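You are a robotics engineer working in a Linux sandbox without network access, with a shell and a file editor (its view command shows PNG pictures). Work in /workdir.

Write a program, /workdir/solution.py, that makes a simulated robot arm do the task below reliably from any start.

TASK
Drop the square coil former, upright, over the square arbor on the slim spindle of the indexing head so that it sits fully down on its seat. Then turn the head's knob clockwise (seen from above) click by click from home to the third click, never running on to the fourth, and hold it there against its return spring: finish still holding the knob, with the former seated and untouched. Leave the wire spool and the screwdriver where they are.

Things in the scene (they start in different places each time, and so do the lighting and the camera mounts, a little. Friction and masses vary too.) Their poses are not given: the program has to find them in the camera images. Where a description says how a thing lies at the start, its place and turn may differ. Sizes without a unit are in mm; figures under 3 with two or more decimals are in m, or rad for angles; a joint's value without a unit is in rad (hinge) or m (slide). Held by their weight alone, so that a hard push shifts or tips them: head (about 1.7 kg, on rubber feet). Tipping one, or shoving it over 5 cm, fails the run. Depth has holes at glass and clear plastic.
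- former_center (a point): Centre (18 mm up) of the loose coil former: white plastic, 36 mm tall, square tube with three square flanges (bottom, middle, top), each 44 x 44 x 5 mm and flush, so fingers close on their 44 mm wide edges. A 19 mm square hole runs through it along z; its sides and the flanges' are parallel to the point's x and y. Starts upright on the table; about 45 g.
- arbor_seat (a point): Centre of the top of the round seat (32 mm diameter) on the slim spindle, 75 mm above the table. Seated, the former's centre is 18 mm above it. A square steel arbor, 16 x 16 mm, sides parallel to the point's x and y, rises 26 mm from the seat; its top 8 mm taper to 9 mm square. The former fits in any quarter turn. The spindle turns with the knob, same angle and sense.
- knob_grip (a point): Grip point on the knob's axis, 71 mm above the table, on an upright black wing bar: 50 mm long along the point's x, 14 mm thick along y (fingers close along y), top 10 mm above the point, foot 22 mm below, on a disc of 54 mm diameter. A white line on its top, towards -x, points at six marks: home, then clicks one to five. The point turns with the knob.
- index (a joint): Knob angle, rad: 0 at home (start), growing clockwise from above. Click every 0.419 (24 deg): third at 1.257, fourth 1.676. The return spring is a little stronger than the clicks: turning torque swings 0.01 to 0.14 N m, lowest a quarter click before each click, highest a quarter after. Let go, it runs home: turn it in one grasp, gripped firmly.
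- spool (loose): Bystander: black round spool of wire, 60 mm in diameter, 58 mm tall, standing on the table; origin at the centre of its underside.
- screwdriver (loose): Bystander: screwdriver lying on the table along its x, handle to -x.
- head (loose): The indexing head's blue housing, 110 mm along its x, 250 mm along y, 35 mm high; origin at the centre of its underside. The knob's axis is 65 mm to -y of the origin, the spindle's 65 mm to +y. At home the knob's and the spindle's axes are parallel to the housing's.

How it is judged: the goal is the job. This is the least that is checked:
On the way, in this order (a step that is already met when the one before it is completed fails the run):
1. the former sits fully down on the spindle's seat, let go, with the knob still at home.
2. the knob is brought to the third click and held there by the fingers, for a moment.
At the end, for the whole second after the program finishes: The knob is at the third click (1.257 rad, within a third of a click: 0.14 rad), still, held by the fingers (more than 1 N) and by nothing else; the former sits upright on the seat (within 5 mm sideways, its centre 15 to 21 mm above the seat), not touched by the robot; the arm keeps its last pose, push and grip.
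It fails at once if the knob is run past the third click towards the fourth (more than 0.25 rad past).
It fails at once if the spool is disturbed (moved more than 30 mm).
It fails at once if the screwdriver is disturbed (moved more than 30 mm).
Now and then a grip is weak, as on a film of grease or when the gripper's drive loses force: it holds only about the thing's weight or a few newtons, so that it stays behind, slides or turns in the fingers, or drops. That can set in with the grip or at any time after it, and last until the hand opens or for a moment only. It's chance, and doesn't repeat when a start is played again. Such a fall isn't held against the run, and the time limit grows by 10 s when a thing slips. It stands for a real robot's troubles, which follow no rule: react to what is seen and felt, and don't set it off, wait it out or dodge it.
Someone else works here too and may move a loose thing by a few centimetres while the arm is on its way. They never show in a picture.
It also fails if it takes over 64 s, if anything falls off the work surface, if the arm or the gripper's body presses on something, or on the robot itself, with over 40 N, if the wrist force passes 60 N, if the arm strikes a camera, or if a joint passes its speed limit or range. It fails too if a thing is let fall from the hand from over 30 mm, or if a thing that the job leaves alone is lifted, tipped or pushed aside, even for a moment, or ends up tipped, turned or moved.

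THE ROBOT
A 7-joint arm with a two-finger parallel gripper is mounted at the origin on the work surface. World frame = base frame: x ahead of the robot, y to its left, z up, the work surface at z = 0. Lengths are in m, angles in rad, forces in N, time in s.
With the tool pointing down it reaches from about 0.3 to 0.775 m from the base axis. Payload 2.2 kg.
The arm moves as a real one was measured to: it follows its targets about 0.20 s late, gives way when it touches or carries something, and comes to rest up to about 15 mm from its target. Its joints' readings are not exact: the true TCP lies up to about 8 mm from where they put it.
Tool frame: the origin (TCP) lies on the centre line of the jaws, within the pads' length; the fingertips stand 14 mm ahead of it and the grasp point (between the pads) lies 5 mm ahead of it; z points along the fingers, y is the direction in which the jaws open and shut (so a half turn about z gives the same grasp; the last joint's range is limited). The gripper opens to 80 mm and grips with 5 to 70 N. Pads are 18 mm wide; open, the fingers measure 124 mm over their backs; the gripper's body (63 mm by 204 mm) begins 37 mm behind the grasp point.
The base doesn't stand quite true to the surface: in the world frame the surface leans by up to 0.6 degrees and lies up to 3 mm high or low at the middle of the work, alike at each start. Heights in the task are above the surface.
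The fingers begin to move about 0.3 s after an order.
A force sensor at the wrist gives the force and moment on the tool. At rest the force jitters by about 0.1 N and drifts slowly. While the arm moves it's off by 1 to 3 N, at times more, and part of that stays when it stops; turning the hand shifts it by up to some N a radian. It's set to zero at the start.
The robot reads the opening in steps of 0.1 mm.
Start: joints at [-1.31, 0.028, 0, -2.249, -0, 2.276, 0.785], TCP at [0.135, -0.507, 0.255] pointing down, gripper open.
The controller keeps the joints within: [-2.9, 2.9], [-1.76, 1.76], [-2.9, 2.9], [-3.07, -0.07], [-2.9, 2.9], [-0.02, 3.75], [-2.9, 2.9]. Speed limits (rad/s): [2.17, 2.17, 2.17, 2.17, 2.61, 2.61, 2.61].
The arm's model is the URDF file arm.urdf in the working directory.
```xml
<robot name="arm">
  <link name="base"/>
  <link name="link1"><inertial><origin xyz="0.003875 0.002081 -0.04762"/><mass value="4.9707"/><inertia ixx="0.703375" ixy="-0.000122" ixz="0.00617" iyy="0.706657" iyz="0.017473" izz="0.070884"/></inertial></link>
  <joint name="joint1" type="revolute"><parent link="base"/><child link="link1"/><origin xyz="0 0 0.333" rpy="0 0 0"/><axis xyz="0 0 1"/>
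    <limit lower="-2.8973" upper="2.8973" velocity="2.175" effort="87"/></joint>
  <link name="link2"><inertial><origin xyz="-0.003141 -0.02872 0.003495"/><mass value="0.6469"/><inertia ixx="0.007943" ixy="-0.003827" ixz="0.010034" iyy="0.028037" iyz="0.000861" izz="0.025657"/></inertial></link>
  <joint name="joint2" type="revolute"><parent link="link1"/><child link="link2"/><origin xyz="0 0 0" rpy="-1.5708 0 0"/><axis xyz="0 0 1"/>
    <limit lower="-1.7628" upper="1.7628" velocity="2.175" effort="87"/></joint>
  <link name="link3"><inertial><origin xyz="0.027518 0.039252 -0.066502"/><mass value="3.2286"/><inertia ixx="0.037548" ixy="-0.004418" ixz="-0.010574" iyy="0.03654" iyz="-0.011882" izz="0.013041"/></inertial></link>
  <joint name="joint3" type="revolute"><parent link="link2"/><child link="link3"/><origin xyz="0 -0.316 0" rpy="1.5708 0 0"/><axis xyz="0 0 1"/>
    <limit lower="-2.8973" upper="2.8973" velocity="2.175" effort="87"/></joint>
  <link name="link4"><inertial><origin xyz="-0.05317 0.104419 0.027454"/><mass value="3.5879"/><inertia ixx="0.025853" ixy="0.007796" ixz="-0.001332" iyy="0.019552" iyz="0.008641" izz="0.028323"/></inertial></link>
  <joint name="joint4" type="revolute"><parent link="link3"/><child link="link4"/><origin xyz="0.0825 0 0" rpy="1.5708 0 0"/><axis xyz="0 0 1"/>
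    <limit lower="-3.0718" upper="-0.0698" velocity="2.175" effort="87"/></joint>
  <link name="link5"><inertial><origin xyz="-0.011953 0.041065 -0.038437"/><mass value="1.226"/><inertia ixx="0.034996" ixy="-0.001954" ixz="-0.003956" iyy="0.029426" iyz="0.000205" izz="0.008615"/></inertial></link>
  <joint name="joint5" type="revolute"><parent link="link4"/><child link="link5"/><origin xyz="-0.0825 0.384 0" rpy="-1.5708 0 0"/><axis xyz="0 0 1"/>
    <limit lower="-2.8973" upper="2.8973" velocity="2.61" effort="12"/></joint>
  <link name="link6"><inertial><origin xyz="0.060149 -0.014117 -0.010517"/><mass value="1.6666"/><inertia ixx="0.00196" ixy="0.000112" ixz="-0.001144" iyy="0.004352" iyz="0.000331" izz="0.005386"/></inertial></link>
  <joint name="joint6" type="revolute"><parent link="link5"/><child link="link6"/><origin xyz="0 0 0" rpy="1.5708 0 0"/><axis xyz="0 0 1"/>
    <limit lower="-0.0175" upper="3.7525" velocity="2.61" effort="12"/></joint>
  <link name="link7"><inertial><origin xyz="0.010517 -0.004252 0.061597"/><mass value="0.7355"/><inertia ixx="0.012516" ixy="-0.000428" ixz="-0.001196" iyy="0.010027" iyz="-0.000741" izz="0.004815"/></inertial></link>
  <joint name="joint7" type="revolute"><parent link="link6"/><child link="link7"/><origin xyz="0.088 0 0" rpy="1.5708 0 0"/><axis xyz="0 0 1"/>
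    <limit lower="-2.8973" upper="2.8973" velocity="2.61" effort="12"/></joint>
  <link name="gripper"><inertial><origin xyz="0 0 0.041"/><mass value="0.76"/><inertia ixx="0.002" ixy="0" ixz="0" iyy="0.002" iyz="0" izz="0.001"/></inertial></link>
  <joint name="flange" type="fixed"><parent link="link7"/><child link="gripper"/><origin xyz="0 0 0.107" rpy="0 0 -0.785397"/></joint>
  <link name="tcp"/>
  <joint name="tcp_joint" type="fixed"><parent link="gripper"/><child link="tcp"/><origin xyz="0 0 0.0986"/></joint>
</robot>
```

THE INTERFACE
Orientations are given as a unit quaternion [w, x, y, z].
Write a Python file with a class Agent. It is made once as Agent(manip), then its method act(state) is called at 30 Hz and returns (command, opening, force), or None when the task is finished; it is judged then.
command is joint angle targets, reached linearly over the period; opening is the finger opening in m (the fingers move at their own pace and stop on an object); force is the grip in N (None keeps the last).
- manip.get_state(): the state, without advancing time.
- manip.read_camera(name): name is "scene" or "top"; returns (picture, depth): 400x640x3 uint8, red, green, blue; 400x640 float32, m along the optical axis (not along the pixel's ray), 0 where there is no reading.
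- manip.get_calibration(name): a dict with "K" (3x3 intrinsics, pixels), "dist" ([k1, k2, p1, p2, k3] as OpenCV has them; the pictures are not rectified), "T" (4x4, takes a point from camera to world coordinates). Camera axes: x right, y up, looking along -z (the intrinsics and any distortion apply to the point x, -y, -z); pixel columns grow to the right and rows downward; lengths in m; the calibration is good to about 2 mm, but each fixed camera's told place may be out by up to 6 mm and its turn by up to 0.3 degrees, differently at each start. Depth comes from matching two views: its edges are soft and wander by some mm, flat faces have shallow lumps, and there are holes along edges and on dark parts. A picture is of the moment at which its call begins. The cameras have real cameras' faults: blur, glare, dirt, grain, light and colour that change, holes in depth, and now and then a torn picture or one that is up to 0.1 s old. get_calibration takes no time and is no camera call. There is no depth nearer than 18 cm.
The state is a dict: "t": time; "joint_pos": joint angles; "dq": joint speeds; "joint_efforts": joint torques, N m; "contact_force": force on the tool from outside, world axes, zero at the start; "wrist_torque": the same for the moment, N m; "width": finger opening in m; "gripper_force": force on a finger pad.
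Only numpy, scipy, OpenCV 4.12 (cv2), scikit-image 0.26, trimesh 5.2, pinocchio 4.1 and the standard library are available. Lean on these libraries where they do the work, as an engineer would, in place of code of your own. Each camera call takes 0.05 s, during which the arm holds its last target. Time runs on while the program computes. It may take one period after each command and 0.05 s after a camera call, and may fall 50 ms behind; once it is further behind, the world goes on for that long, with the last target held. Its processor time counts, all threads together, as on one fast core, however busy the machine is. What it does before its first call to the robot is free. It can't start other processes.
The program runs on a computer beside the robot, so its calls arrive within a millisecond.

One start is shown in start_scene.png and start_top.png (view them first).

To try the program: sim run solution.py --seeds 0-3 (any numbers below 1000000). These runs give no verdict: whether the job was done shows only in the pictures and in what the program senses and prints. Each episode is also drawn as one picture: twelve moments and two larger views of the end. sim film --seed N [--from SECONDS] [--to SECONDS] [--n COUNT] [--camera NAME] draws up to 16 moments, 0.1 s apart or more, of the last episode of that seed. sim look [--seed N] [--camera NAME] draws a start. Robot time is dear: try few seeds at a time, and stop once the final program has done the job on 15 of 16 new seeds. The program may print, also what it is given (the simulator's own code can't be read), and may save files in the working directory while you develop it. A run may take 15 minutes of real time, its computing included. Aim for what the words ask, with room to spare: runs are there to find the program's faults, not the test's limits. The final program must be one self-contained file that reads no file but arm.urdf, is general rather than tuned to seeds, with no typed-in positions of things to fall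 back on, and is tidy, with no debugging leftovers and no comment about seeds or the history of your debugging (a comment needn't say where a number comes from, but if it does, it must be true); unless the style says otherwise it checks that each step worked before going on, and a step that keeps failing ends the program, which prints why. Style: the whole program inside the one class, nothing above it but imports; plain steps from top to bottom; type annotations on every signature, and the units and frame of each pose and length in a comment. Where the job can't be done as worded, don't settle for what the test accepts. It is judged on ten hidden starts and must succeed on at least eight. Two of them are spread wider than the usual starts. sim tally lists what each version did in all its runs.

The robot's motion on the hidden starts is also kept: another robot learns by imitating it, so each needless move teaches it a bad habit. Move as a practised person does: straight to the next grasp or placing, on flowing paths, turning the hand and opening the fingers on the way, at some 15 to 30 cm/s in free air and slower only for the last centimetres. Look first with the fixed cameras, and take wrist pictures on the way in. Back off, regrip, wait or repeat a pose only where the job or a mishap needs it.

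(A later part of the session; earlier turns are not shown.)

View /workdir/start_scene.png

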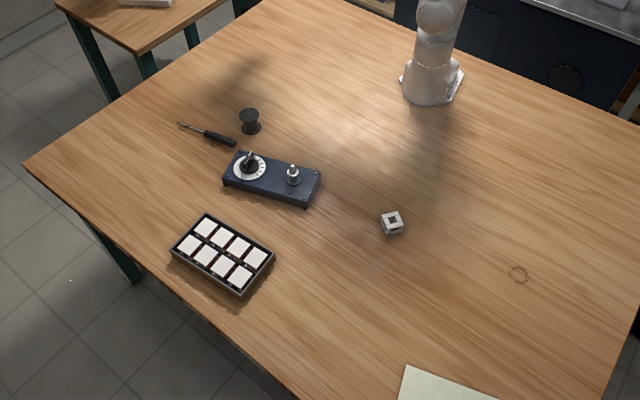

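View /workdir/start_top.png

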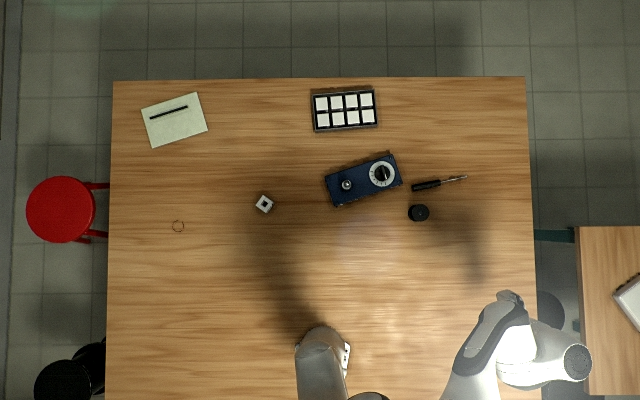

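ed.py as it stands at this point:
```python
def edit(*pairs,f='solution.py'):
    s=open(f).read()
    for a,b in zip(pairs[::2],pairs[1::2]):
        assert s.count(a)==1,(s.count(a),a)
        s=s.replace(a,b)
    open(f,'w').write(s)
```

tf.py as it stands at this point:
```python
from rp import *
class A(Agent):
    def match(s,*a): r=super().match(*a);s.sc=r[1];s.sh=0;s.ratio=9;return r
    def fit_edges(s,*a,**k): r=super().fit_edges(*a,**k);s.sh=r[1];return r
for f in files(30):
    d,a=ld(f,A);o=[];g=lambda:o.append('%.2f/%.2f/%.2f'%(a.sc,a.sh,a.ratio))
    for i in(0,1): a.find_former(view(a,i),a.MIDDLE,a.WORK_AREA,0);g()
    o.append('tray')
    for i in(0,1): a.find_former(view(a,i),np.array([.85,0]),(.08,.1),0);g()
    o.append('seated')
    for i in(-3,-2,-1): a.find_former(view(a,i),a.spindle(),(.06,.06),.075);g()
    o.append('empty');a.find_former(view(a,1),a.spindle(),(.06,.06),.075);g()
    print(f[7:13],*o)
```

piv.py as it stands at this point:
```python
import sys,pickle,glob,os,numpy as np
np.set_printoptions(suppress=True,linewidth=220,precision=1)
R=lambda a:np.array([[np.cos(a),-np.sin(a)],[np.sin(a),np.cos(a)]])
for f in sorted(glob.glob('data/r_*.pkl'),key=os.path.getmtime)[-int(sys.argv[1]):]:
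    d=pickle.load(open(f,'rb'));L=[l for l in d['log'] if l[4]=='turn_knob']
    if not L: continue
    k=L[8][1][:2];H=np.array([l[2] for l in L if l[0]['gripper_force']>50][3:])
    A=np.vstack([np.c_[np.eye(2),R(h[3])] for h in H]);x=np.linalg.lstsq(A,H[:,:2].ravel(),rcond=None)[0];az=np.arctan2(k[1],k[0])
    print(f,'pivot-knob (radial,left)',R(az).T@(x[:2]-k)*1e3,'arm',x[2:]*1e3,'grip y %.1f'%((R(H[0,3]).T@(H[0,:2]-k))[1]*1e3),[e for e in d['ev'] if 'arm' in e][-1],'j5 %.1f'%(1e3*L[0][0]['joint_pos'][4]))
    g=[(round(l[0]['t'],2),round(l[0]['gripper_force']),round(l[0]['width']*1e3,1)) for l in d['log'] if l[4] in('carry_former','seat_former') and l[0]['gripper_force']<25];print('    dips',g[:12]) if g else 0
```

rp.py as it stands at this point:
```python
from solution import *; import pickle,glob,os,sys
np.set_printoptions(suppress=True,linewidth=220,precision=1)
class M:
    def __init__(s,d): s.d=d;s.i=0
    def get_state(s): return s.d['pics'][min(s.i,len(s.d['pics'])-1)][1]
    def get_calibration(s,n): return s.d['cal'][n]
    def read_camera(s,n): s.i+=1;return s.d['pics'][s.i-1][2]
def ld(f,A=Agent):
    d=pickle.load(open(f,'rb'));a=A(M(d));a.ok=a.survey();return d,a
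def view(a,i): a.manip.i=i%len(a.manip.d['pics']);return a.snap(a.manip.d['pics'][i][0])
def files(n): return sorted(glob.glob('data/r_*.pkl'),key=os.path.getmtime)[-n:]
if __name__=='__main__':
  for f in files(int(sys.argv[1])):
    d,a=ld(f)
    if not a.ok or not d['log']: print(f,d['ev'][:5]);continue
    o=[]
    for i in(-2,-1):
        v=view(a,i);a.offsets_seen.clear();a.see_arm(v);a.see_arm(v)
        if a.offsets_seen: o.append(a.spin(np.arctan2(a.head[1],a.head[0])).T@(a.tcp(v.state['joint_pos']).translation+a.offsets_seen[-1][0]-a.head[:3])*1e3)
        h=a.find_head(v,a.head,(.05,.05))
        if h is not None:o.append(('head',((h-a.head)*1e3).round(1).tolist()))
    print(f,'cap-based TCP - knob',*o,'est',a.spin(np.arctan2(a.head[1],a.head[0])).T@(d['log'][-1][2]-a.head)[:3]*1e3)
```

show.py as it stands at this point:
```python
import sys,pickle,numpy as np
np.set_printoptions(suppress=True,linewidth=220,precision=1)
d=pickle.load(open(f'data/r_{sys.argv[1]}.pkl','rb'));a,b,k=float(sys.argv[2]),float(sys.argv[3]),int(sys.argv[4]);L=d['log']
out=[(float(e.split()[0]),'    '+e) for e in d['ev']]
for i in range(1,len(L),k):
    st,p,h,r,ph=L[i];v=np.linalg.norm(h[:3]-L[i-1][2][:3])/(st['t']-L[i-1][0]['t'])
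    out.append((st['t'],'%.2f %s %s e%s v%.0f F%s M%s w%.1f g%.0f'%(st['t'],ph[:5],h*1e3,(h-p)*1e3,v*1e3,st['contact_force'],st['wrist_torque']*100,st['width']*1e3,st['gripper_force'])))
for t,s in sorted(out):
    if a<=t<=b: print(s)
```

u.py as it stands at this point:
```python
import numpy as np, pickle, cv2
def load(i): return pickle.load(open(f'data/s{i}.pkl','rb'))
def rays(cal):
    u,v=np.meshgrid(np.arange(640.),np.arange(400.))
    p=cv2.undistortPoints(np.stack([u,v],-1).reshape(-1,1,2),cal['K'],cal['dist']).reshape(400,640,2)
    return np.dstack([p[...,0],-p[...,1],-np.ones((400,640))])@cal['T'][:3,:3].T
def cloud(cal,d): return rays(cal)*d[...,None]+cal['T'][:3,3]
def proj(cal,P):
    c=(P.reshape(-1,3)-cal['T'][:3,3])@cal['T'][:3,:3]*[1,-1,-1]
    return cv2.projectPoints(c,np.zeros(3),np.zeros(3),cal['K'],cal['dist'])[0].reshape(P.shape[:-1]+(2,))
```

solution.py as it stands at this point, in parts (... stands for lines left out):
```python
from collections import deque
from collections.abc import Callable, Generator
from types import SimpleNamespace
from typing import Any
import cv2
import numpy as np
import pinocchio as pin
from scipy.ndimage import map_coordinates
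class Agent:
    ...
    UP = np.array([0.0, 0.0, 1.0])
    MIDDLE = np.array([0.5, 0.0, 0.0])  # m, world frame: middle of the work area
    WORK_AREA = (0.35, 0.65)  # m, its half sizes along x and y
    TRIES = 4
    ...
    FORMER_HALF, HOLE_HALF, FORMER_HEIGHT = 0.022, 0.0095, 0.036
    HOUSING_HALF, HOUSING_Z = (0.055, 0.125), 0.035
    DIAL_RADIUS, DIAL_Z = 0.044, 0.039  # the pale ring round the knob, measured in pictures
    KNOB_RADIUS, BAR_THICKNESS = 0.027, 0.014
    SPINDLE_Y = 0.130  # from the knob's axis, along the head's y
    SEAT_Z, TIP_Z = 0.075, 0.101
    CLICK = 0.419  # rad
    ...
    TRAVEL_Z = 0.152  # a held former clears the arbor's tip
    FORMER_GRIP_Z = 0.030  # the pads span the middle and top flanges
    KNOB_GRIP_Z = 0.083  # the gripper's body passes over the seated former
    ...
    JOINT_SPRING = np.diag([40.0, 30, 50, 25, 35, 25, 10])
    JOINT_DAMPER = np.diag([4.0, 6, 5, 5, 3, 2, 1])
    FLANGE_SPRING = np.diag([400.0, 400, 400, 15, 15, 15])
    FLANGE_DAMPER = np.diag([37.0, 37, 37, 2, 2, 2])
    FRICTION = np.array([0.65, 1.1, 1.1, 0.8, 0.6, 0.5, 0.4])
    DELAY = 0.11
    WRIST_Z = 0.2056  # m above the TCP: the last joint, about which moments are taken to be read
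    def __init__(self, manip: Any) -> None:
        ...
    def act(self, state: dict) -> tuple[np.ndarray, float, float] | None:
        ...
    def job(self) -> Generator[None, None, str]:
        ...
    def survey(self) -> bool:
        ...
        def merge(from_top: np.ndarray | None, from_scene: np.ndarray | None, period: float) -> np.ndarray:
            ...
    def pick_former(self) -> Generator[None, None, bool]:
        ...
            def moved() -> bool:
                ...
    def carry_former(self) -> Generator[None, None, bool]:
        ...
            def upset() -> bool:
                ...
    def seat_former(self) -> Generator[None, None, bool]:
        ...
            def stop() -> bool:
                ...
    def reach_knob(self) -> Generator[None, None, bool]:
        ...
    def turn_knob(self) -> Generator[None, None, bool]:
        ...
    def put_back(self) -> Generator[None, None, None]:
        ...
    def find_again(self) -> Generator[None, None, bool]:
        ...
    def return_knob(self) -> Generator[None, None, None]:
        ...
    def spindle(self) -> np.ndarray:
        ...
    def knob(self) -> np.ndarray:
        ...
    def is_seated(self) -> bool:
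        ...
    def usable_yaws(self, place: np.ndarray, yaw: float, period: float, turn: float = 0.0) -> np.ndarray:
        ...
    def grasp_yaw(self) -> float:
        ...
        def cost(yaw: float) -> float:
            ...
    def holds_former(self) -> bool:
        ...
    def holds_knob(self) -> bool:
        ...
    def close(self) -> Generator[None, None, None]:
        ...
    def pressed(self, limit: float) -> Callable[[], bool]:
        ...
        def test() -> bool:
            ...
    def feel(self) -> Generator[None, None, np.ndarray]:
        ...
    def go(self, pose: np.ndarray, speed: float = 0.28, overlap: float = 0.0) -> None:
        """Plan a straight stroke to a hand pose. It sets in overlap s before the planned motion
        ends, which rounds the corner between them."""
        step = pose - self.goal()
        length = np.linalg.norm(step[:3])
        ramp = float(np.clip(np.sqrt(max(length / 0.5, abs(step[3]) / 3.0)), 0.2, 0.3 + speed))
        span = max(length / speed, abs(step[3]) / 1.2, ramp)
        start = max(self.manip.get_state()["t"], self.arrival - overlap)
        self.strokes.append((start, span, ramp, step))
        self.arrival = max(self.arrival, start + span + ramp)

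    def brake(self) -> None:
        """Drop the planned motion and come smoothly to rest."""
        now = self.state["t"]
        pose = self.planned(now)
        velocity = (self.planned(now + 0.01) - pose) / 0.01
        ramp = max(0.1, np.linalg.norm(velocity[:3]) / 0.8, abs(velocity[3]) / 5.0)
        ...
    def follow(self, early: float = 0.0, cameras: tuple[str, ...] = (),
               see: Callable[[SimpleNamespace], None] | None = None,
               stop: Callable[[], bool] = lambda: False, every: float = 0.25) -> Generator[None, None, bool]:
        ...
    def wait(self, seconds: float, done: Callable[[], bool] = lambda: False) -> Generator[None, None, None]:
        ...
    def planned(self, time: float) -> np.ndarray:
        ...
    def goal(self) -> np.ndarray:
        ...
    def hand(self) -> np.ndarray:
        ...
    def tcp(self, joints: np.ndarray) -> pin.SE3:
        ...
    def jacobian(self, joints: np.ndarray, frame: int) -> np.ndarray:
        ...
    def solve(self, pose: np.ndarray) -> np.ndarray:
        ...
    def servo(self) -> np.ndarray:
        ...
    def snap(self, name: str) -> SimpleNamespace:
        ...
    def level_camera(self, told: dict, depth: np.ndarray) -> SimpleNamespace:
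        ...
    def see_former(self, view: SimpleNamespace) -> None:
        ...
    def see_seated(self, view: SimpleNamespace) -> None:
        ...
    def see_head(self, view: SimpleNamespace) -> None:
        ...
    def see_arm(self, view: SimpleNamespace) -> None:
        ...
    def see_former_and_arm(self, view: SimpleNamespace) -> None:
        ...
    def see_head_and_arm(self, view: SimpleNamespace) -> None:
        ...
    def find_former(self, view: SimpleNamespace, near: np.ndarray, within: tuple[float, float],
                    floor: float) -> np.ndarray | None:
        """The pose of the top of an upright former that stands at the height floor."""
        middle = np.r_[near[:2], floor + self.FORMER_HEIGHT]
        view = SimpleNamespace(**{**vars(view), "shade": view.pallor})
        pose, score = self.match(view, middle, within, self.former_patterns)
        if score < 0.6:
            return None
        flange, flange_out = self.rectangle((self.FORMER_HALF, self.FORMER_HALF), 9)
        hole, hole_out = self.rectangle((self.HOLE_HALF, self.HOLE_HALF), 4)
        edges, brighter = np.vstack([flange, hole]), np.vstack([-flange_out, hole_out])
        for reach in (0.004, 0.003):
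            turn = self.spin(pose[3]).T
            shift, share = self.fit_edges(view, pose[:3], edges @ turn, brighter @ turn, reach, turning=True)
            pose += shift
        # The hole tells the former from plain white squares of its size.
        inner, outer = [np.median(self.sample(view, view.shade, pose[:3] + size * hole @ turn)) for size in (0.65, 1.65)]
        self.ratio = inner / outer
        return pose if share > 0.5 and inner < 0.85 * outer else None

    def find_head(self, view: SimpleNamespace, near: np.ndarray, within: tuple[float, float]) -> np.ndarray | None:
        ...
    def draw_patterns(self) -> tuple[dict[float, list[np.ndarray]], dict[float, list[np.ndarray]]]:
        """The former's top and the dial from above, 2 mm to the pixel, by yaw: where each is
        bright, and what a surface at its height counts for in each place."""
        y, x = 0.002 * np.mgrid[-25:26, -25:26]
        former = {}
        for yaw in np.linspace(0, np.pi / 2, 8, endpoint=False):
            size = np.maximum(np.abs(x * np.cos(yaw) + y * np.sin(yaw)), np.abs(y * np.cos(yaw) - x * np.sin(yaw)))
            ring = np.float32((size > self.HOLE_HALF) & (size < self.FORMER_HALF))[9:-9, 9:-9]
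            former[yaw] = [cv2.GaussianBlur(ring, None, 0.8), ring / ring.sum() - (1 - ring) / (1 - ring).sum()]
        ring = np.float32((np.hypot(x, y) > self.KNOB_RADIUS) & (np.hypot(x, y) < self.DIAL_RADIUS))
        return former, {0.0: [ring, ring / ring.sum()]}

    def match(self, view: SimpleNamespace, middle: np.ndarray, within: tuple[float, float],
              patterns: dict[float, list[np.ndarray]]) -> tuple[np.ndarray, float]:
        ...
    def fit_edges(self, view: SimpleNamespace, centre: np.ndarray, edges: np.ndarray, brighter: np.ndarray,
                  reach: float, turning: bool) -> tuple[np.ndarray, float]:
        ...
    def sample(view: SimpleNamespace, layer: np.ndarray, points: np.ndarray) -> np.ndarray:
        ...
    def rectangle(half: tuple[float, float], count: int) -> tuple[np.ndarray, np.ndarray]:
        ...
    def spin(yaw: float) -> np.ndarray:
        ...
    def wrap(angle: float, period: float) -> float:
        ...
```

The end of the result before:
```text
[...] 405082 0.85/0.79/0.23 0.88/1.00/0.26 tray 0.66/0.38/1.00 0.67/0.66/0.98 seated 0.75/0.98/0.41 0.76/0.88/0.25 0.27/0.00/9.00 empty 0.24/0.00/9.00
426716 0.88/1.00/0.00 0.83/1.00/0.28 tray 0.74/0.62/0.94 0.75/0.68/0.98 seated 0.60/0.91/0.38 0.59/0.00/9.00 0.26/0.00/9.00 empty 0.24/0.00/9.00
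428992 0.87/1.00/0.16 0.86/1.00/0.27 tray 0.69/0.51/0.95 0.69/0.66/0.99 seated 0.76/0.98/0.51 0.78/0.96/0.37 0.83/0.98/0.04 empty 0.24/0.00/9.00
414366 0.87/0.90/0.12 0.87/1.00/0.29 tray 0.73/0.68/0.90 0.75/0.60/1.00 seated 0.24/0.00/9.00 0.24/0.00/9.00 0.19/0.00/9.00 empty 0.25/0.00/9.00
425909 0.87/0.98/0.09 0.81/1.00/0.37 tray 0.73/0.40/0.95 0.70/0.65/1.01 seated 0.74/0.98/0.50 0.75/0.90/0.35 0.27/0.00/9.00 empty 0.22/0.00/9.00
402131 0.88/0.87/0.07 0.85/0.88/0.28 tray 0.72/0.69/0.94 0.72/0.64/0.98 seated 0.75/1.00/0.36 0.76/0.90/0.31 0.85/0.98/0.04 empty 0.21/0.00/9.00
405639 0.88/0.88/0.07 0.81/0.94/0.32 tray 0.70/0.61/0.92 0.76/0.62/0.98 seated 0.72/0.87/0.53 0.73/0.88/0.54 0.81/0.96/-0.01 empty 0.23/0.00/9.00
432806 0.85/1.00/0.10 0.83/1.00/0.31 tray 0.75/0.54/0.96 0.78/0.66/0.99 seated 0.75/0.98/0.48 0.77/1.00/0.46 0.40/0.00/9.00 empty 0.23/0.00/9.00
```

```bash
cd /workdir; python - <<'E'
from ed import edit
edit('        self.ratio = inner / outer\n','','share > 0.5 and inner < 0.85','share > 0.6 and inner < 0.78','if score < 0.6:','if score < 0.5:',
'''            former[yaw] = [cv2.GaussianBlur(ring, None, 0.8), ring''','''            hole = np.float32(size <= self.HOLE_HALF)[9:-9, 9:-9]
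            former[yaw] = [cv2.GaussianBlur(ring - 0.7 * hole, None, 0.8), ring''')
E
python tf.py | sed 's#/9.00##g'; cat solution.py devtail.py > dev.py; sim run dev.py --seeds 12,18-22 | grep -v drawn; python piv.py 6 | grep dips;  python rp.py 6
```

```text
394741 0.80/0.96 0.82/1.00 tray 0.64/0.67 0.63/0.56 seated 0.76/0.96 0.78/1.00 0.19/0.00 empty 0.19/0.00
406142 0.82/0.98 0.80/1.00 tray 0.61/0.42 0.57/0.70 seated 0.70/0.92 0.72/0.90 0.67/0.62 empty 0.19/0.00
419166 0.84/1.00 0.82/1.00 tray 0.62/0.44 0.60/0.69 seated 0.71/0.92 0.74/0.98 0.20/0.00 empty 0.16/0.00
412360 0.83/0.98 0.82/1.00 tray 0.63/0.52 0.63/0.68 seated 0.71/1.00 0.73/0.94 0.81/0.98 empty 0.20/0.00
404743 0.83/1.00 0.84/1.00 tray 0.61/0.53 0.59/0.54 seated 0.74/1.00 0.78/0.98 0.77/0.75 empty 0.19/0.00
431895 0.82/0.98 0.81/1.00 tray 0.56/0.44 0.54/0.62 seated 0.73/0.96 0.71/0.98 0.49/0.00 empty 0.18/0.00
395779 0.80/0.88 0.83/1.00 tray 0.56/0.43 0.56/0.60 seated 0.75/0.96 0.78/0.98 0.85/0.98 empty 0.19/0.00
391623 0.85/0.98 0.81/1.00 tray 0.57/0.47 0.60/0.60 seated 0.71/1.00 0.71/0.92 0.80/0.98 empty 0.18/0.00
431492 0.84/1.00 0.84/1.00 tray 0.63/0.56 0.66/0.56 seated 0.74/0.98 0.77/0.96 0.82/0.83 empty 0.17/0.00
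401646 0.82/0.87 0.80/0.98 tray 0.59/0.46 0.62/0.64 seated 0.75/1.00 0.73/0.96 0.68/0.77 empty 0.18/0.00
405082 0.82/0.79 0.85/1.00 tray 0.56/0.38 0.57/0.66 seated 0.73/0.98 0.75/0.92 0.23/0.00 empty 0.20/0.00
426716 0.83/1.00 0.81/1.00 tray 0.64/0.62 0.64/0.68 seated 0.60/0.95 0.61/0.85 0.23/0.00 empty 0.20/0.00
428992 0.84/1.00 0.83/1.00 tray 0.59/0.51 0.60/0.66 seated 0.73/0.96 0.75/0.98 0.81/0.98 empty 0.20/0.00
414366 0.83/0.90 0.82/1.00 tray 0.63/0.68 0.64/0.60 seated 0.19/0.00 0.21/0.00 0.13/0.00 empty 0.19/0.00
425909 0.83/0.98 0.76/1.00 tray 0.63/0.40 0.60/0.65 seated 0.70/0.98 0.71/0.90 0.23/0.00 empty 0.19/0.00
402131 0.83/0.87 0.79/0.88 tray 0.62/0.69 0.62/0.64 seated 0.71/1.00 0.73/0.90 0.83/0.98 empty 0.17/0.00
405639 0.83/0.88 0.78/0.94 tray 0.60/0.55 0.65/0.62 seated 0.71/0.87 0.70/0.88 0.79/0.96 empty 0.19/0.00
432806 0.81/1.00 0.81/1.00 tray 0.64/0.54 0.67/0.66 seated 0.73/0.98 0.75/1.00 0.36/0.00 empty 0.19/0.00
seed 12: ran (16.32 s, 0.23 s of it while the program computed)
  peaks (forces smoothed over 0.04 s; joint_speed as a share of its limit): {'wrist_N': 8.34, 'joint_speed': 0.43}
  printed:
    Done: the former is seated and the knob is held at the third click.
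    FINAL former-spindle [ 1.9 -0.7] index by former 1.270 by hand 1.257
    data/r_414366.pkl | 5.62 pick ok [ -0.2   0.  -29.8] | 7.62 carry ok  | 9.22 seat ok [ 0.5  0.2 -0.5] | 11.53 reach ok  | 14.86 turn ok  | 14.86 end w 13.6 F [-2.4  0.3  2.9]
seed 18: ran (18.77 s, 0.26 s of it while the program computed)
  peaks (forces smoothed over 0.04 s; joint_speed as a share of its limit): {'wrist_N': 8.88, 'joint_speed': 0.43}; upsets: ['former was moved 35 mm at 3.1 s']
  printed:
    Done: the former is seated and the knob is held at the third click.
    FINAL former-spindle [ 0.2 -0.5] index by former 1.263 by hand 1.257
    data/r_415378.pkl | 3.21 FORMER MOVED [30.3 17.6  0.   3.2] hand rel [ -53.5 -107.2  131.1] | 5.49 pick ok [  0.    0.  -29.7] | 5.96 carry FAIL  | 6.54 find ok  | 8.53 pick ok [  0.3  -0.  -29.8] | 10.27 carry ok  | 11.67 seat ok [-0.1 -0.5  0.2] | 13.97 reach ok  | 17.30 turn ok  | 17.30 end w 13.6 F [-1.6  0.1  2.3]
seed 19: ran (16.31 s, 0.17 s of it while the program computed)
  peaks (forces smoothed over 0.04 s; joint_speed as a share of its limit): {'wrist_N': 10.56, 'joint_speed': 0.43}
  printed:
    Done: the former is seated and the knob is held at the third click.
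    FINAL former-spindle [2.7 0.1] index by former 1.273 by hand 1.257
    data/r_428319.pkl | 5.61 pick ok [ -0.3   0.  -29.6] | 7.74 carry ok  | 9.21 seat ok [-0.6 -0.1 -0.2] | 11.51 reach ok  | 14.84 turn ok  | 14.84 end w 13.6 F [-1.8 -0.1  2.4]
seed 20: ran (15.88 s, 0.23 s of it while the program computed)
  peaks (forces smoothed over 0.04 s; joint_speed as a share of its limit): {'wrist_N': 7.79, 'joint_speed': 0.43}; upsets: ['former was moved 26 mm at 3.0 s']
  printed:
    Done: the former is seated and the knob is held at the third click.
    FINAL former-spindle [ 0.1 -0.1] index by former 1.276 by hand 1.258
    data/r_427082.pkl | 3.30 FORMER MOVED [-21.4  15.4   0.    3.5] hand rel [ -63.  -112.3  131.1] | 5.50 pick ok [ -0.    0.  -29.8] | 7.20 carry ok  | 8.80 seat ok [-0.2 -0.  -2.8] | 11.10 reach ok  | 14.43 turn ok  | 14.43 end w 13.6 F [-3.  -0.9  2.6]
seed 21: ran (16.67 s, 0.23 s of it while the program computed)
  peaks (forces smoothed over 0.04 s; joint_speed as a share of its limit): {'wrist_N': 10.42, 'joint_speed': 0.43}
  printed:
    Done: the former is seated and the knob is held at the third click.
    FINAL former-spindle [1.6 0. ] index by former 1.273 by hand 1.257
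    data/r_426635.pkl | 5.92 pick ok [ -0.3   0.  -29.7] | 7.98 carry ok  | 9.58 seat ok [ 0.5 -1.7  1.5] | 11.88 reach ok  | 15.22 turn ok  | 15.22 end w 13.6 F [-1.4 -0.4  2.1]
seed 22: ran (16.91 s, 0.21 s of it while the program computed)
  peaks (forces smoothed over 0.04 s; joint_speed as a share of its limit): {'wrist_N': 8.16, 'joint_speed': 0.44}
  printed:
    Done: the former is seated and the knob is held at the third click.
    FINAL former-spindle [2.  0.4] index by former 1.276 by hand 1.257
    data/r_399365.pkl | 5.91 pick ok [ -0.    0.  -29.6] | 8.28 carry ok  | 9.88 seat ok [ 0.5 -0.5 -0.8] | 12.18 reach ok  | 15.51 turn ok  | 15.51 end w 13.6 F [-3.5 -0.4  3. ]
6 run
    dips [(5.59, 9, 43.9), (5.62, 3, 44.0), (5.66, 2, 44.0), (5.69, 2, 44.0), (5.72, 1, 44.0), (5.76, 1, 44.0), (5.79, 1, 44.0), (5.83, 1, 44.0), (5.86, 1, 44.0), (5.89, 1, 44.0), (5.92, 1, 43.7)]
data/r_414366.pkl cap-based TCP - knob [ 0.1 -1.6 45. ] ('head', [0.3, 0.4, 0.0, 1.3]) [ 0.2 -1.9 44.2] est [-1.2 -4.5 44.2]
data/r_428319.pkl cap-based TCP - knob [ 1.3 -0.7 45. ] ('head', [0.6, 0.8, 0.0, -2.3]) [ 1.5 -1.3 42.3] est [-2.7 -3.6 44.4]
data/r_427082.pkl cap-based TCP - knob [ 1.1 -1.7 44.3] [ 2.  -1.7 44.1] est [-1.3 -5.3 44.1]
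data/r_415378.pkl cap-based TCP - knob [ 0.9 -1.5 45.1] ('head', [0.5, 0.6, 0.0, 7.0]) [ 0.3 -2.2 42.8] est [-2.5 -4.2 44.1]
data/r_426635.pkl cap-based TCP - knob [-0.1 -1.6 43.1] [-0.3 -1.9 44.5] est [-2.5 -5.2 44. ]
data/r_399365.pkl cap-based TCP - knob [ 1.4 -2.1 44.9] [ 1.3 -2.4 41.9] est [-0.  -4.3 44.5]
```

```bash
cd /workdir; cat > faulttail.py <<'E'

class Agent(Agent):
    t0=None;weak=0
    def act(s,st):
        r=super().act(st)
        if r is None: return r
        q,o,g=r
        if s.t0 is None and s.phase in('carry_former','seat_former') and np.linalg.norm((s.hand()[:3]-s.spindle())[:2])<DROP and s.hand()[2]>.07: s.t0=st['t'];s.note('DROP')
        if s.t0 and st['t']<s.t0+.12:o=.047
        if WEAK and s.weak==0 and s.phase=='turn_knob' and s.knob()[3]-s.hand()[3]>.3: s.weak=1;s.note('WEAK')
        if s.weak==1:
            g=5.
            if o>0:s.weak=2
        return q,o,g
E
r(){ (cat solution.py devtail.py; echo "DROP=$1;WEAK=$2"; cat faulttail.py) > fault.py; sim run fault.py --seeds $3; }; r .3 1 0,7; r .17 0 5,19; r .09 0 20; r .01 0 21
```

```text
seed 0: ran (24.47 s, 0.2 s of it while the program computed)
  peaks (forces smoothed over 0.04 s; joint_speed as a share of its limit): {'wrist_N': 7.68, 'joint_speed': 0.47}
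  printed:
    Done: the former is seated and the knob is held at the third click.
    FINAL former-spindle [ 2.3 -0.3] index by former 1.276 by hand 1.258
    data/r_412360.pkl | 6.00 pick ok [ -0.2   0.  -29.8] | 7.63 DROP | 8.20 carry FAIL  | 8.65 find ok  | 11.23 pick ok [ -0.2   0.  -29.9] | 12.77 carry ok  | 14.37 seat ok [ 0.5 -0.5  0.3] | 16.67 reach ok  | 18.07 WEAK | 18.33 turn FAIL  | 19.73 return   | 23.07 turn ok  | 23.07 end w 13.6 F [-0.9 -0.2 -1.1]
seed 7: ran (25.79 s, 0.34 s of it while the program computed)
  peaks (forces smoothed over 0.04 s; joint_speed as a share of its limit): {'wrist_N': 7.12, 'joint_speed': 0.49}
  printed:
    Done: the former is seated and the knob is held at the third click.
    FINAL former-spindle [2.2 0.8] index by former 1.268 by hand 1.255
    data/r_391623.pkl | 5.96 pick ok [ -0.4   0.  -29.8] | 7.09 DROP | 7.69 carry FAIL  | 8.14 find ok  | 11.71 pick ok [ -0.3   0.  -29.9] | 14.07 carry ok  | 15.68 seat ok [-0.7  0.2  0.7] | 17.98 reach ok  | 19.34 WEAK | 19.61 turn FAIL  | 21.01 return   | 24.31 turn ok  | 24.31 end w 13.6 F [-1.6 -0.4  2.3]
seed 0 drawn, picture: /workdir/pics/film_43_0.png
seed 7 drawn, picture: /workdir/pics/film_43_7.png
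2 run
seed 5: ran (22.2 s, 0.42 s of it while the program computed)
  peaks (forces smoothed over 0.04 s; joint_speed as a share of its limit): {'wrist_N': 6.86, 'joint_speed': 0.51}
  printed:
    Done: the former is seated and the knob is held at the third click.
    FINAL former-spindle [ 0.8 -0.6] index by former 1.274 by hand 1.258
    data/r_404743.pkl | 5.57 pick ok [ -0.3   0.  -29.1] | 6.87 DROP | 7.40 carry FAIL  | 7.88 find ok  | 11.32 pick ok [  0.2  -0.  -29.8] | 13.49 carry ok  | 15.09 seat ok [1.1 0.5 0. ] | 17.39 reach ok  | 20.73 turn ok  | 20.73 end w 13.6 F [-0.8 -0.9 -1.9]
seed 19: ran (11.75 s, 0.82 s of it while the program computed)
  peaks (forces smoothed over 0.04 s; joint_speed as a share of its limit): {'wrist_N': 1.52, 'joint_speed': 0.48}
  printed:
    Stopped: the former is no longer to be seen standing upright.
    data/r_428319.pkl | 5.67 pick ok [ -0.4   0.  -29.7] | 7.17 DROP | 7.70 carry FAIL  | 10.15 find FAIL  | 10.15 end w 80.0 F [-1.4  0.3  0.5]
seed 5 drawn, picture: /workdir/pics/film_45_5.png
seed 19 drawn, picture: /workdir/pics/film_45_19.png
2 run
seed 20: ran (17.74 s, 0.61 s of it while the program computed)
  peaks (forces smoothed over 0.04 s; joint_speed as a share of its limit): {'wrist_N': 7.89, 'joint_speed': 0.43}; upsets: ['former was moved 26 mm at 3.1 s']
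  printed:
    Done: the former is seated and the knob is held at the third click.
    FINAL former-spindle [-1.6  0.2] index by former 1.243 by hand 1.258
    data/r_427082.pkl | 3.47 FORMER MOVED [-21.4  15.5   0.    7.6] hand rel [ -62.7 -111.8  131.1] | 5.67 pick ok [ -0.    0.  -29.9] | 6.13 carry FAIL  | 6.72 find ok  | 8.69 pick ok [  0.4  -0.  -30. ] | 10.04 DROP | 10.39 carry ok  | 10.59 seat FAIL [-0.7 -0.2 46.4] | 11.04 find ok  | 12.95 reach ok  | 16.28 turn ok  | 16.28 end w 13.6 F [-2.6 -0.9  2.9]
seed 20 drawn, picture: /workdir/pics/film_46_20.png
1 run
seed 21: ran (17.72 s, 0.52 s of it while the program computed)
  peaks (forces smoothed over 0.04 s; joint_speed as a share of its limit): {'wrist_N': 5.83, 'joint_speed': 0.48}
  printed:
    Done: the former is seated and the knob is held at the third click.
    FINAL former-spindle [0.1 1.7] index by former 1.237 by hand 1.256
    data/r_426635.pkl | 5.85 pick ok [ -0.3   0.  -29.7] | 7.92 carry ok  | 7.92 DROP | 8.45 seat FAIL [-0.5  0.2 35.9] | 10.59 find ok  | 12.93 reach ok  | 16.27 turn ok  | 16.27 end w 13.6 F [-1.4 -0.6  2.5]
seed 21 drawn, picture: /workdir/pics/film_47_21.png
1 run
```

View /workdir/pics/film_45_19.png

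```bash
cd /workdir; python show.py 428319 7.6 11 100 | grep match; python - <<'E'
from rp import *
from u import proj
d,a=ld('data/r_428319.pkl')
cv2.imwrite('pics/c.png',np.hstack([cv2.resize(cv2.getRectSubPix(p[2][0],(130,100),tuple(proj(d['cal'][p[0]],a.spindle()).round()+.5)),None,fx=5,fy=5,interpolation=cv2.INTER_CUBIC) for p in d['pics'][-2:]])[...,::-1])
E
```

View /workdir/pics/c.png

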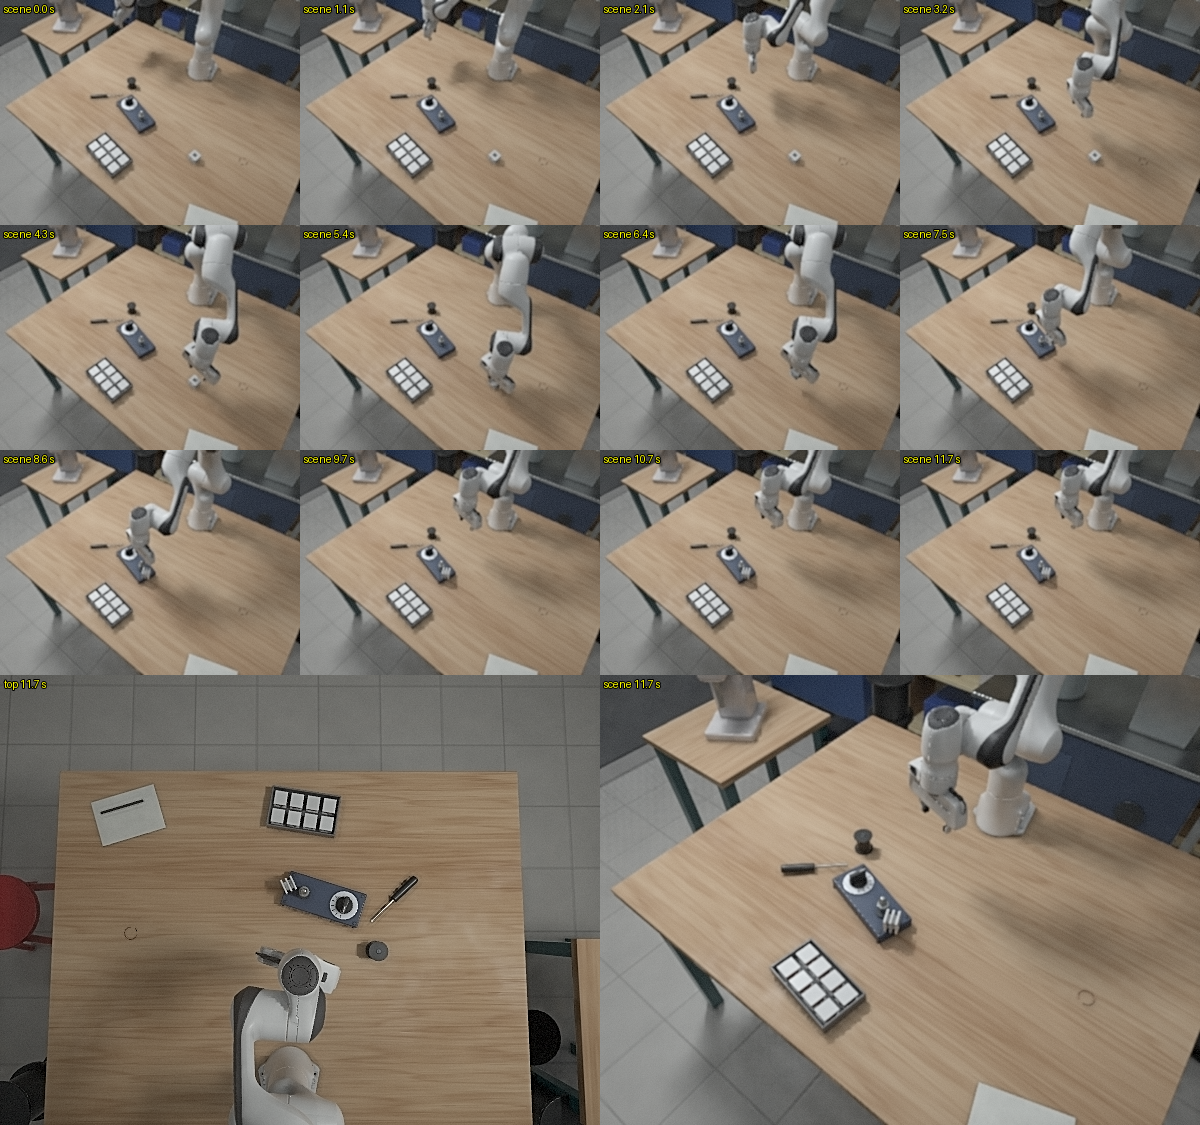

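```text
    7.67 # match top [ 510.4 -164.    39.     0. ] 0.93
    8.15 # match scene [ 510.4 -164.    39.     0. ] 0.69
    8.15 # match scene [ 656. -548.  111.    0.] 0.26
    8.15 # match scene [572.    8.   71.  392.7] 0.36
    8.15 # match scene [844. -16.  36.   0.] 0.57
    8.35 # match top [ 510.4 -164.    39.     0. ] 0.71
    8.35 # match top [ 758. -110.   71.    0.] 0.27
    8.35 # match top [792.  42.  36.   0.] 0.58
    8.35 # match top [824.  32. 111.   0.] 0.24
    9.92 # match scene [ 510.4 -164.    39.     0. ] 0.69
    9.92 # match scene [ 656. -544.  111.    0.] 0.23
    9.92 # match scene [566.    6.   71.  392.7] 0.40
    9.92 # match scene [836. -66.  36.   0.] 0.57
    10.15 # match top [ 510.4 -164.    39.     0. ] 0.94
    10.15 # match top [570.    6.   71.  392.7] 0.37
    10.15 # match top [792.  42.  36.   0.] 0.60
    10.15 # match top [824.  32. 111.   0.] 0.24
    10.37 # match top [ 509.2  -97.9  111.  1178.1] 0.19
```

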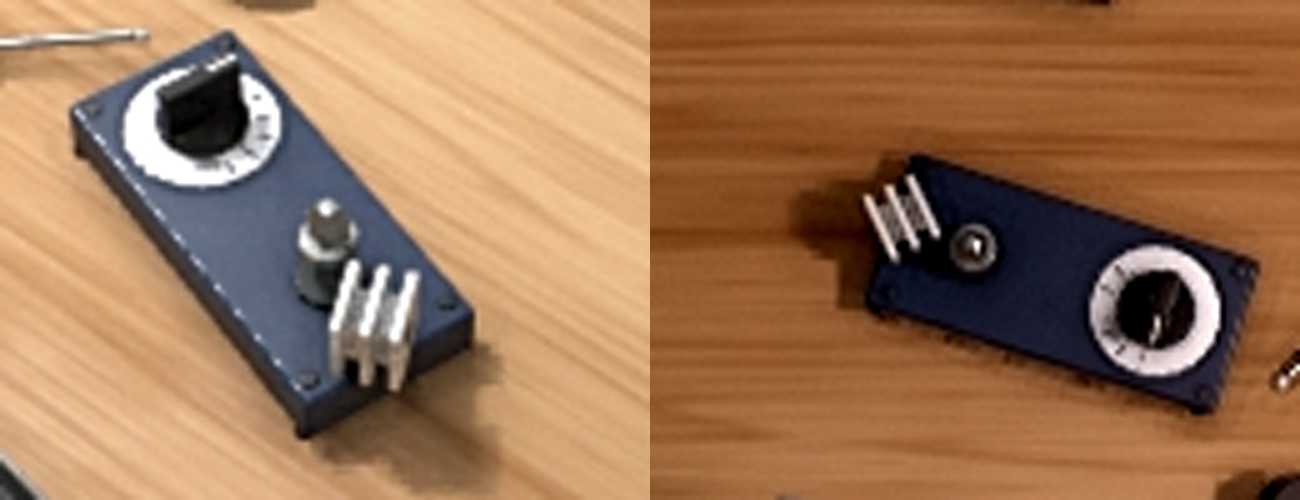

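```bash
cd /workdir; python - <<'E'
from ed import edit
edit('''        step = pose - self.goal()
''','''        source = self.goal()
        step = pose - source
''','''        self.arrival = max(self.arrival, start + span + ramp)
''','''        self.arrival = max(self.arrival, start + span + ramp)

        # A long stroke bows outward rather than pass within 0.34 m of the base.
        midway = (source + pose) * [0.5, 0.5, 0, 0]
        if length > 0.4 and np.linalg.norm(midway) < 0.34:
            bow, quarter = midway * (0.34 / np.linalg.norm(midway) - 1), (span + ramp) / 4
            self.strokes += [(start, quarter, quarter, bow), (start + 2 * quarter, quarter, quarter, -bow)]
''')
E
cat > wide.py <<'E'
from rp import *
for f in files(40):
    d=pickle.load(open(f,'rb'));e=[x for x in d['ev'] if '# arm' in x]
    print(f[7:13],*['%s %d/%d'%(c,sum(c in x and 'None' not in x for x in e),sum(c in x for x in e)) for c in('top','scene')],end=' | ')
print()
for tgt in([.2,.4],[.3,.5],[.3,.2],[.38,.35],[.75,.18],[.55,.54],[.1,.55]):
  for yaw in(-.7,1.2):
    d,a=ld('data/r_412360.pkl');a.go(np.r_[tgt,.152,yaw]);a.go(np.r_[tgt,.03,yaw],.16,.4);Q=[];P=[];E=[]
    for t in np.arange(0,a.arrival,1/30): p=a.planned(t);a.joints=a.solve(p);Q.append(a.joints);P.append(p[:3]);E.append(np.linalg.norm(a.tcp(a.joints).translation-p[:3]))
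    Q=np.array(Q);P=np.array(P);print(tgt,yaw,'rmin %.3f q4min %.2f dq %.2f v %.2f err %.4f'%(np.hypot(*P.T[:2]).min(),Q[:,3].min(),abs(np.diff(Q,axis=0)).max()*30,np.linalg.norm(np.diff(P,axis=0),axis=1).max()*30,max(E)))
E
python wide.py
(cat solution.py devtail.py; cat <<'E'

class Agent(Agent):
    n=0
    def knob(s): k=super().knob();k[3]+=np.pi;return k
    def usable_yaws(s,*a):
        return super().usable_yaws(*a)
    def carry_former(s):
        if s.n==0: s.head=s.head+[.02,-.015,0,.1]; s.in_hand=s.in_hand+[.007,0,0]
        s.n+=1
        return (yield from super().carry_former())
E
) > fault.py; sim run fault.py --seeds 2
(cat solution.py devtail.py; cat <<'E'

class Agent(Agent):
    n=0
    def seat_former(s):
        s.n+=1
        if s.n==1: return False
        return (yield from super().seat_former())
E
) > fault.py; sim run fault.py --seeds 5
```

```text
394741 top 7/7 scene 4/6 | 406142 top 7/7 scene 4/7 | 419166 top 10/10 scene 6/8 | 431895 top 5/5 scene 8/8 | 395779 top 5/5 scene 8/8 | 431492 top 4/5 scene 6/8 | 401646 top 5/5 scene 8/8 | 405082 top 5/5 scene 9/9 | 426716 top 5/5 scene 9/9 | 428992 top 6/6 scene 8/8 | 425909 top 5/5 scene 7/8 | 402131 top 4/5 scene 8/8 | 405639 top 6/6 scene 7/8 | 432806 top 5/5 scene 8/8 | 414366 top 5/5 scene 8/8 | 415378 top 7/7 scene 12/12 | 399365 top 5/5 scene 8/8 | 391623 top 9/9 scene 15/15 | 412360 top 8/8 scene 14/14 | 428319 top 5/5 scene 8/8 | 404743 top 10/10 scene 16/16 | 427082 top 7/7 scene 12/12 | 426635 top 5/5 scene 8/8 | 
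[0.2, 0.4] -0.7 rmin 0.317 q4min -2.97 dq 1.11 v 0.36 err 0.0000
[0.2, 0.4] 1.2 rmin 0.317 q4min -2.97 dq 1.11 v 0.36 err 0.0000
[0.3, 0.5] -0.7 rmin 0.336 q4min -2.90 dq 0.86 v 0.32 err 0.0000
[0.3, 0.5] 1.2 rmin 0.336 q4min -2.90 dq 0.86 v 0.32 err 0.0000
[0.3, 0.2] -0.7 rmin 0.299 q4min -3.02 dq 1.08 v 0.33 err 0.0045
[0.3, 0.2] 1.2 rmin 0.299 q4min -3.02 dq 1.08 v 0.33 err 0.0045
[0.38, 0.35] -0.7 rmin 0.340 q4min -2.89 dq 0.82 v 0.29 err 0.0000
[0.38, 0.35] 1.2 rmin 0.340 q4min -2.89 dq 0.82 v 0.29 err 0.0000
[0.75, 0.18] -0.7 rmin 0.440 q4min -2.57 dq 1.24 v 0.28 err 0.0000
[0.75, 0.18] 1.2 rmin 0.440 q4min -2.57 dq 1.24 v 0.28 err 0.0000
[0.55, 0.54] -0.7 rmin 0.313 q4min -2.95 dq 1.37 v 0.28 err 0.0000
[0.55, 0.54] 1.2 rmin 0.313 q4min -2.95 dq 1.37 v 0.28 err 0.0000
[0.1, 0.55] -0.7 rmin 0.334 q4min -2.90 dq 1.04 v 0.37 err 0.0000
[0.1, 0.55] 1.2 rmin 0.334 q4min -2.90 dq 1.04 v 0.37 err 0.0000
seed 2: ran (23.49 s, 0.44 s of it while the program computed)
  peaks (forces smoothed over 0.04 s; joint_speed as a share of its limit): {'wrist_N': 10.28, 'joint_speed': 0.68}; upsets: ['former was moved 19 mm at 3.9 s']
  printed:
    Done: the former is seated and the knob is held at the third click.
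    FINAL former-spindle [2.3 0.5] index by former 1.285 by hand 1.257
    data/r_406142.pkl | 3.92 FORMER MOVED [ 21.6 -13.    0.  -17.6] hand rel [ -42.2 -113.4  129.5] | 4.15 FORMER MOVED [-5.  4.  0. 10.] hand rel [-41.  -41.5 122.9] | 6.07 pick ok [ -0.    0.  -29.7] | 7.88 HEAD MOVED [-20.   15.1   0.  -99.6] | 8.95 carry ok  | 16.35 seat ok [-7.6 -2.8  1.4] | 18.65 reach ok  | 22.02 turn ok  | 22.02 end w 13.6 F [-5.1  1.5  2.5]
seed 2 drawn, picture: /workdir/pics/film_48_2.png
1 run
seed 5: ran (25.13 s, 0.27 s of it while the program computed)
  peaks (forces smoothed over 0.04 s; joint_speed as a share of its limit): {'wrist_N': 8.15, 'joint_speed': 0.43}
  printed:
    Done: the former is seated and the knob is held at the third click.
    FINAL former-spindle [1.8 1. ] index by former 1.265 by hand 1.259
    data/r_404743.pkl | 5.56 pick ok [ -0.3   0.  -29.3] | 7.49 carry ok  | 11.43 put   | 12.47 find ok  | 14.44 pick ok [  0.4  -0.  -29.4] | 16.38 carry ok  | 18.01 seat ok [ 0.7 -0.3  1.3] | 20.31 reach ok  | 23.68 turn ok  | 23.68 end w 13.6 F [-0.2 -0.8 -2.1]
seed 5 drawn, picture: /workdir/pics/film_49_5.png
1 run
```

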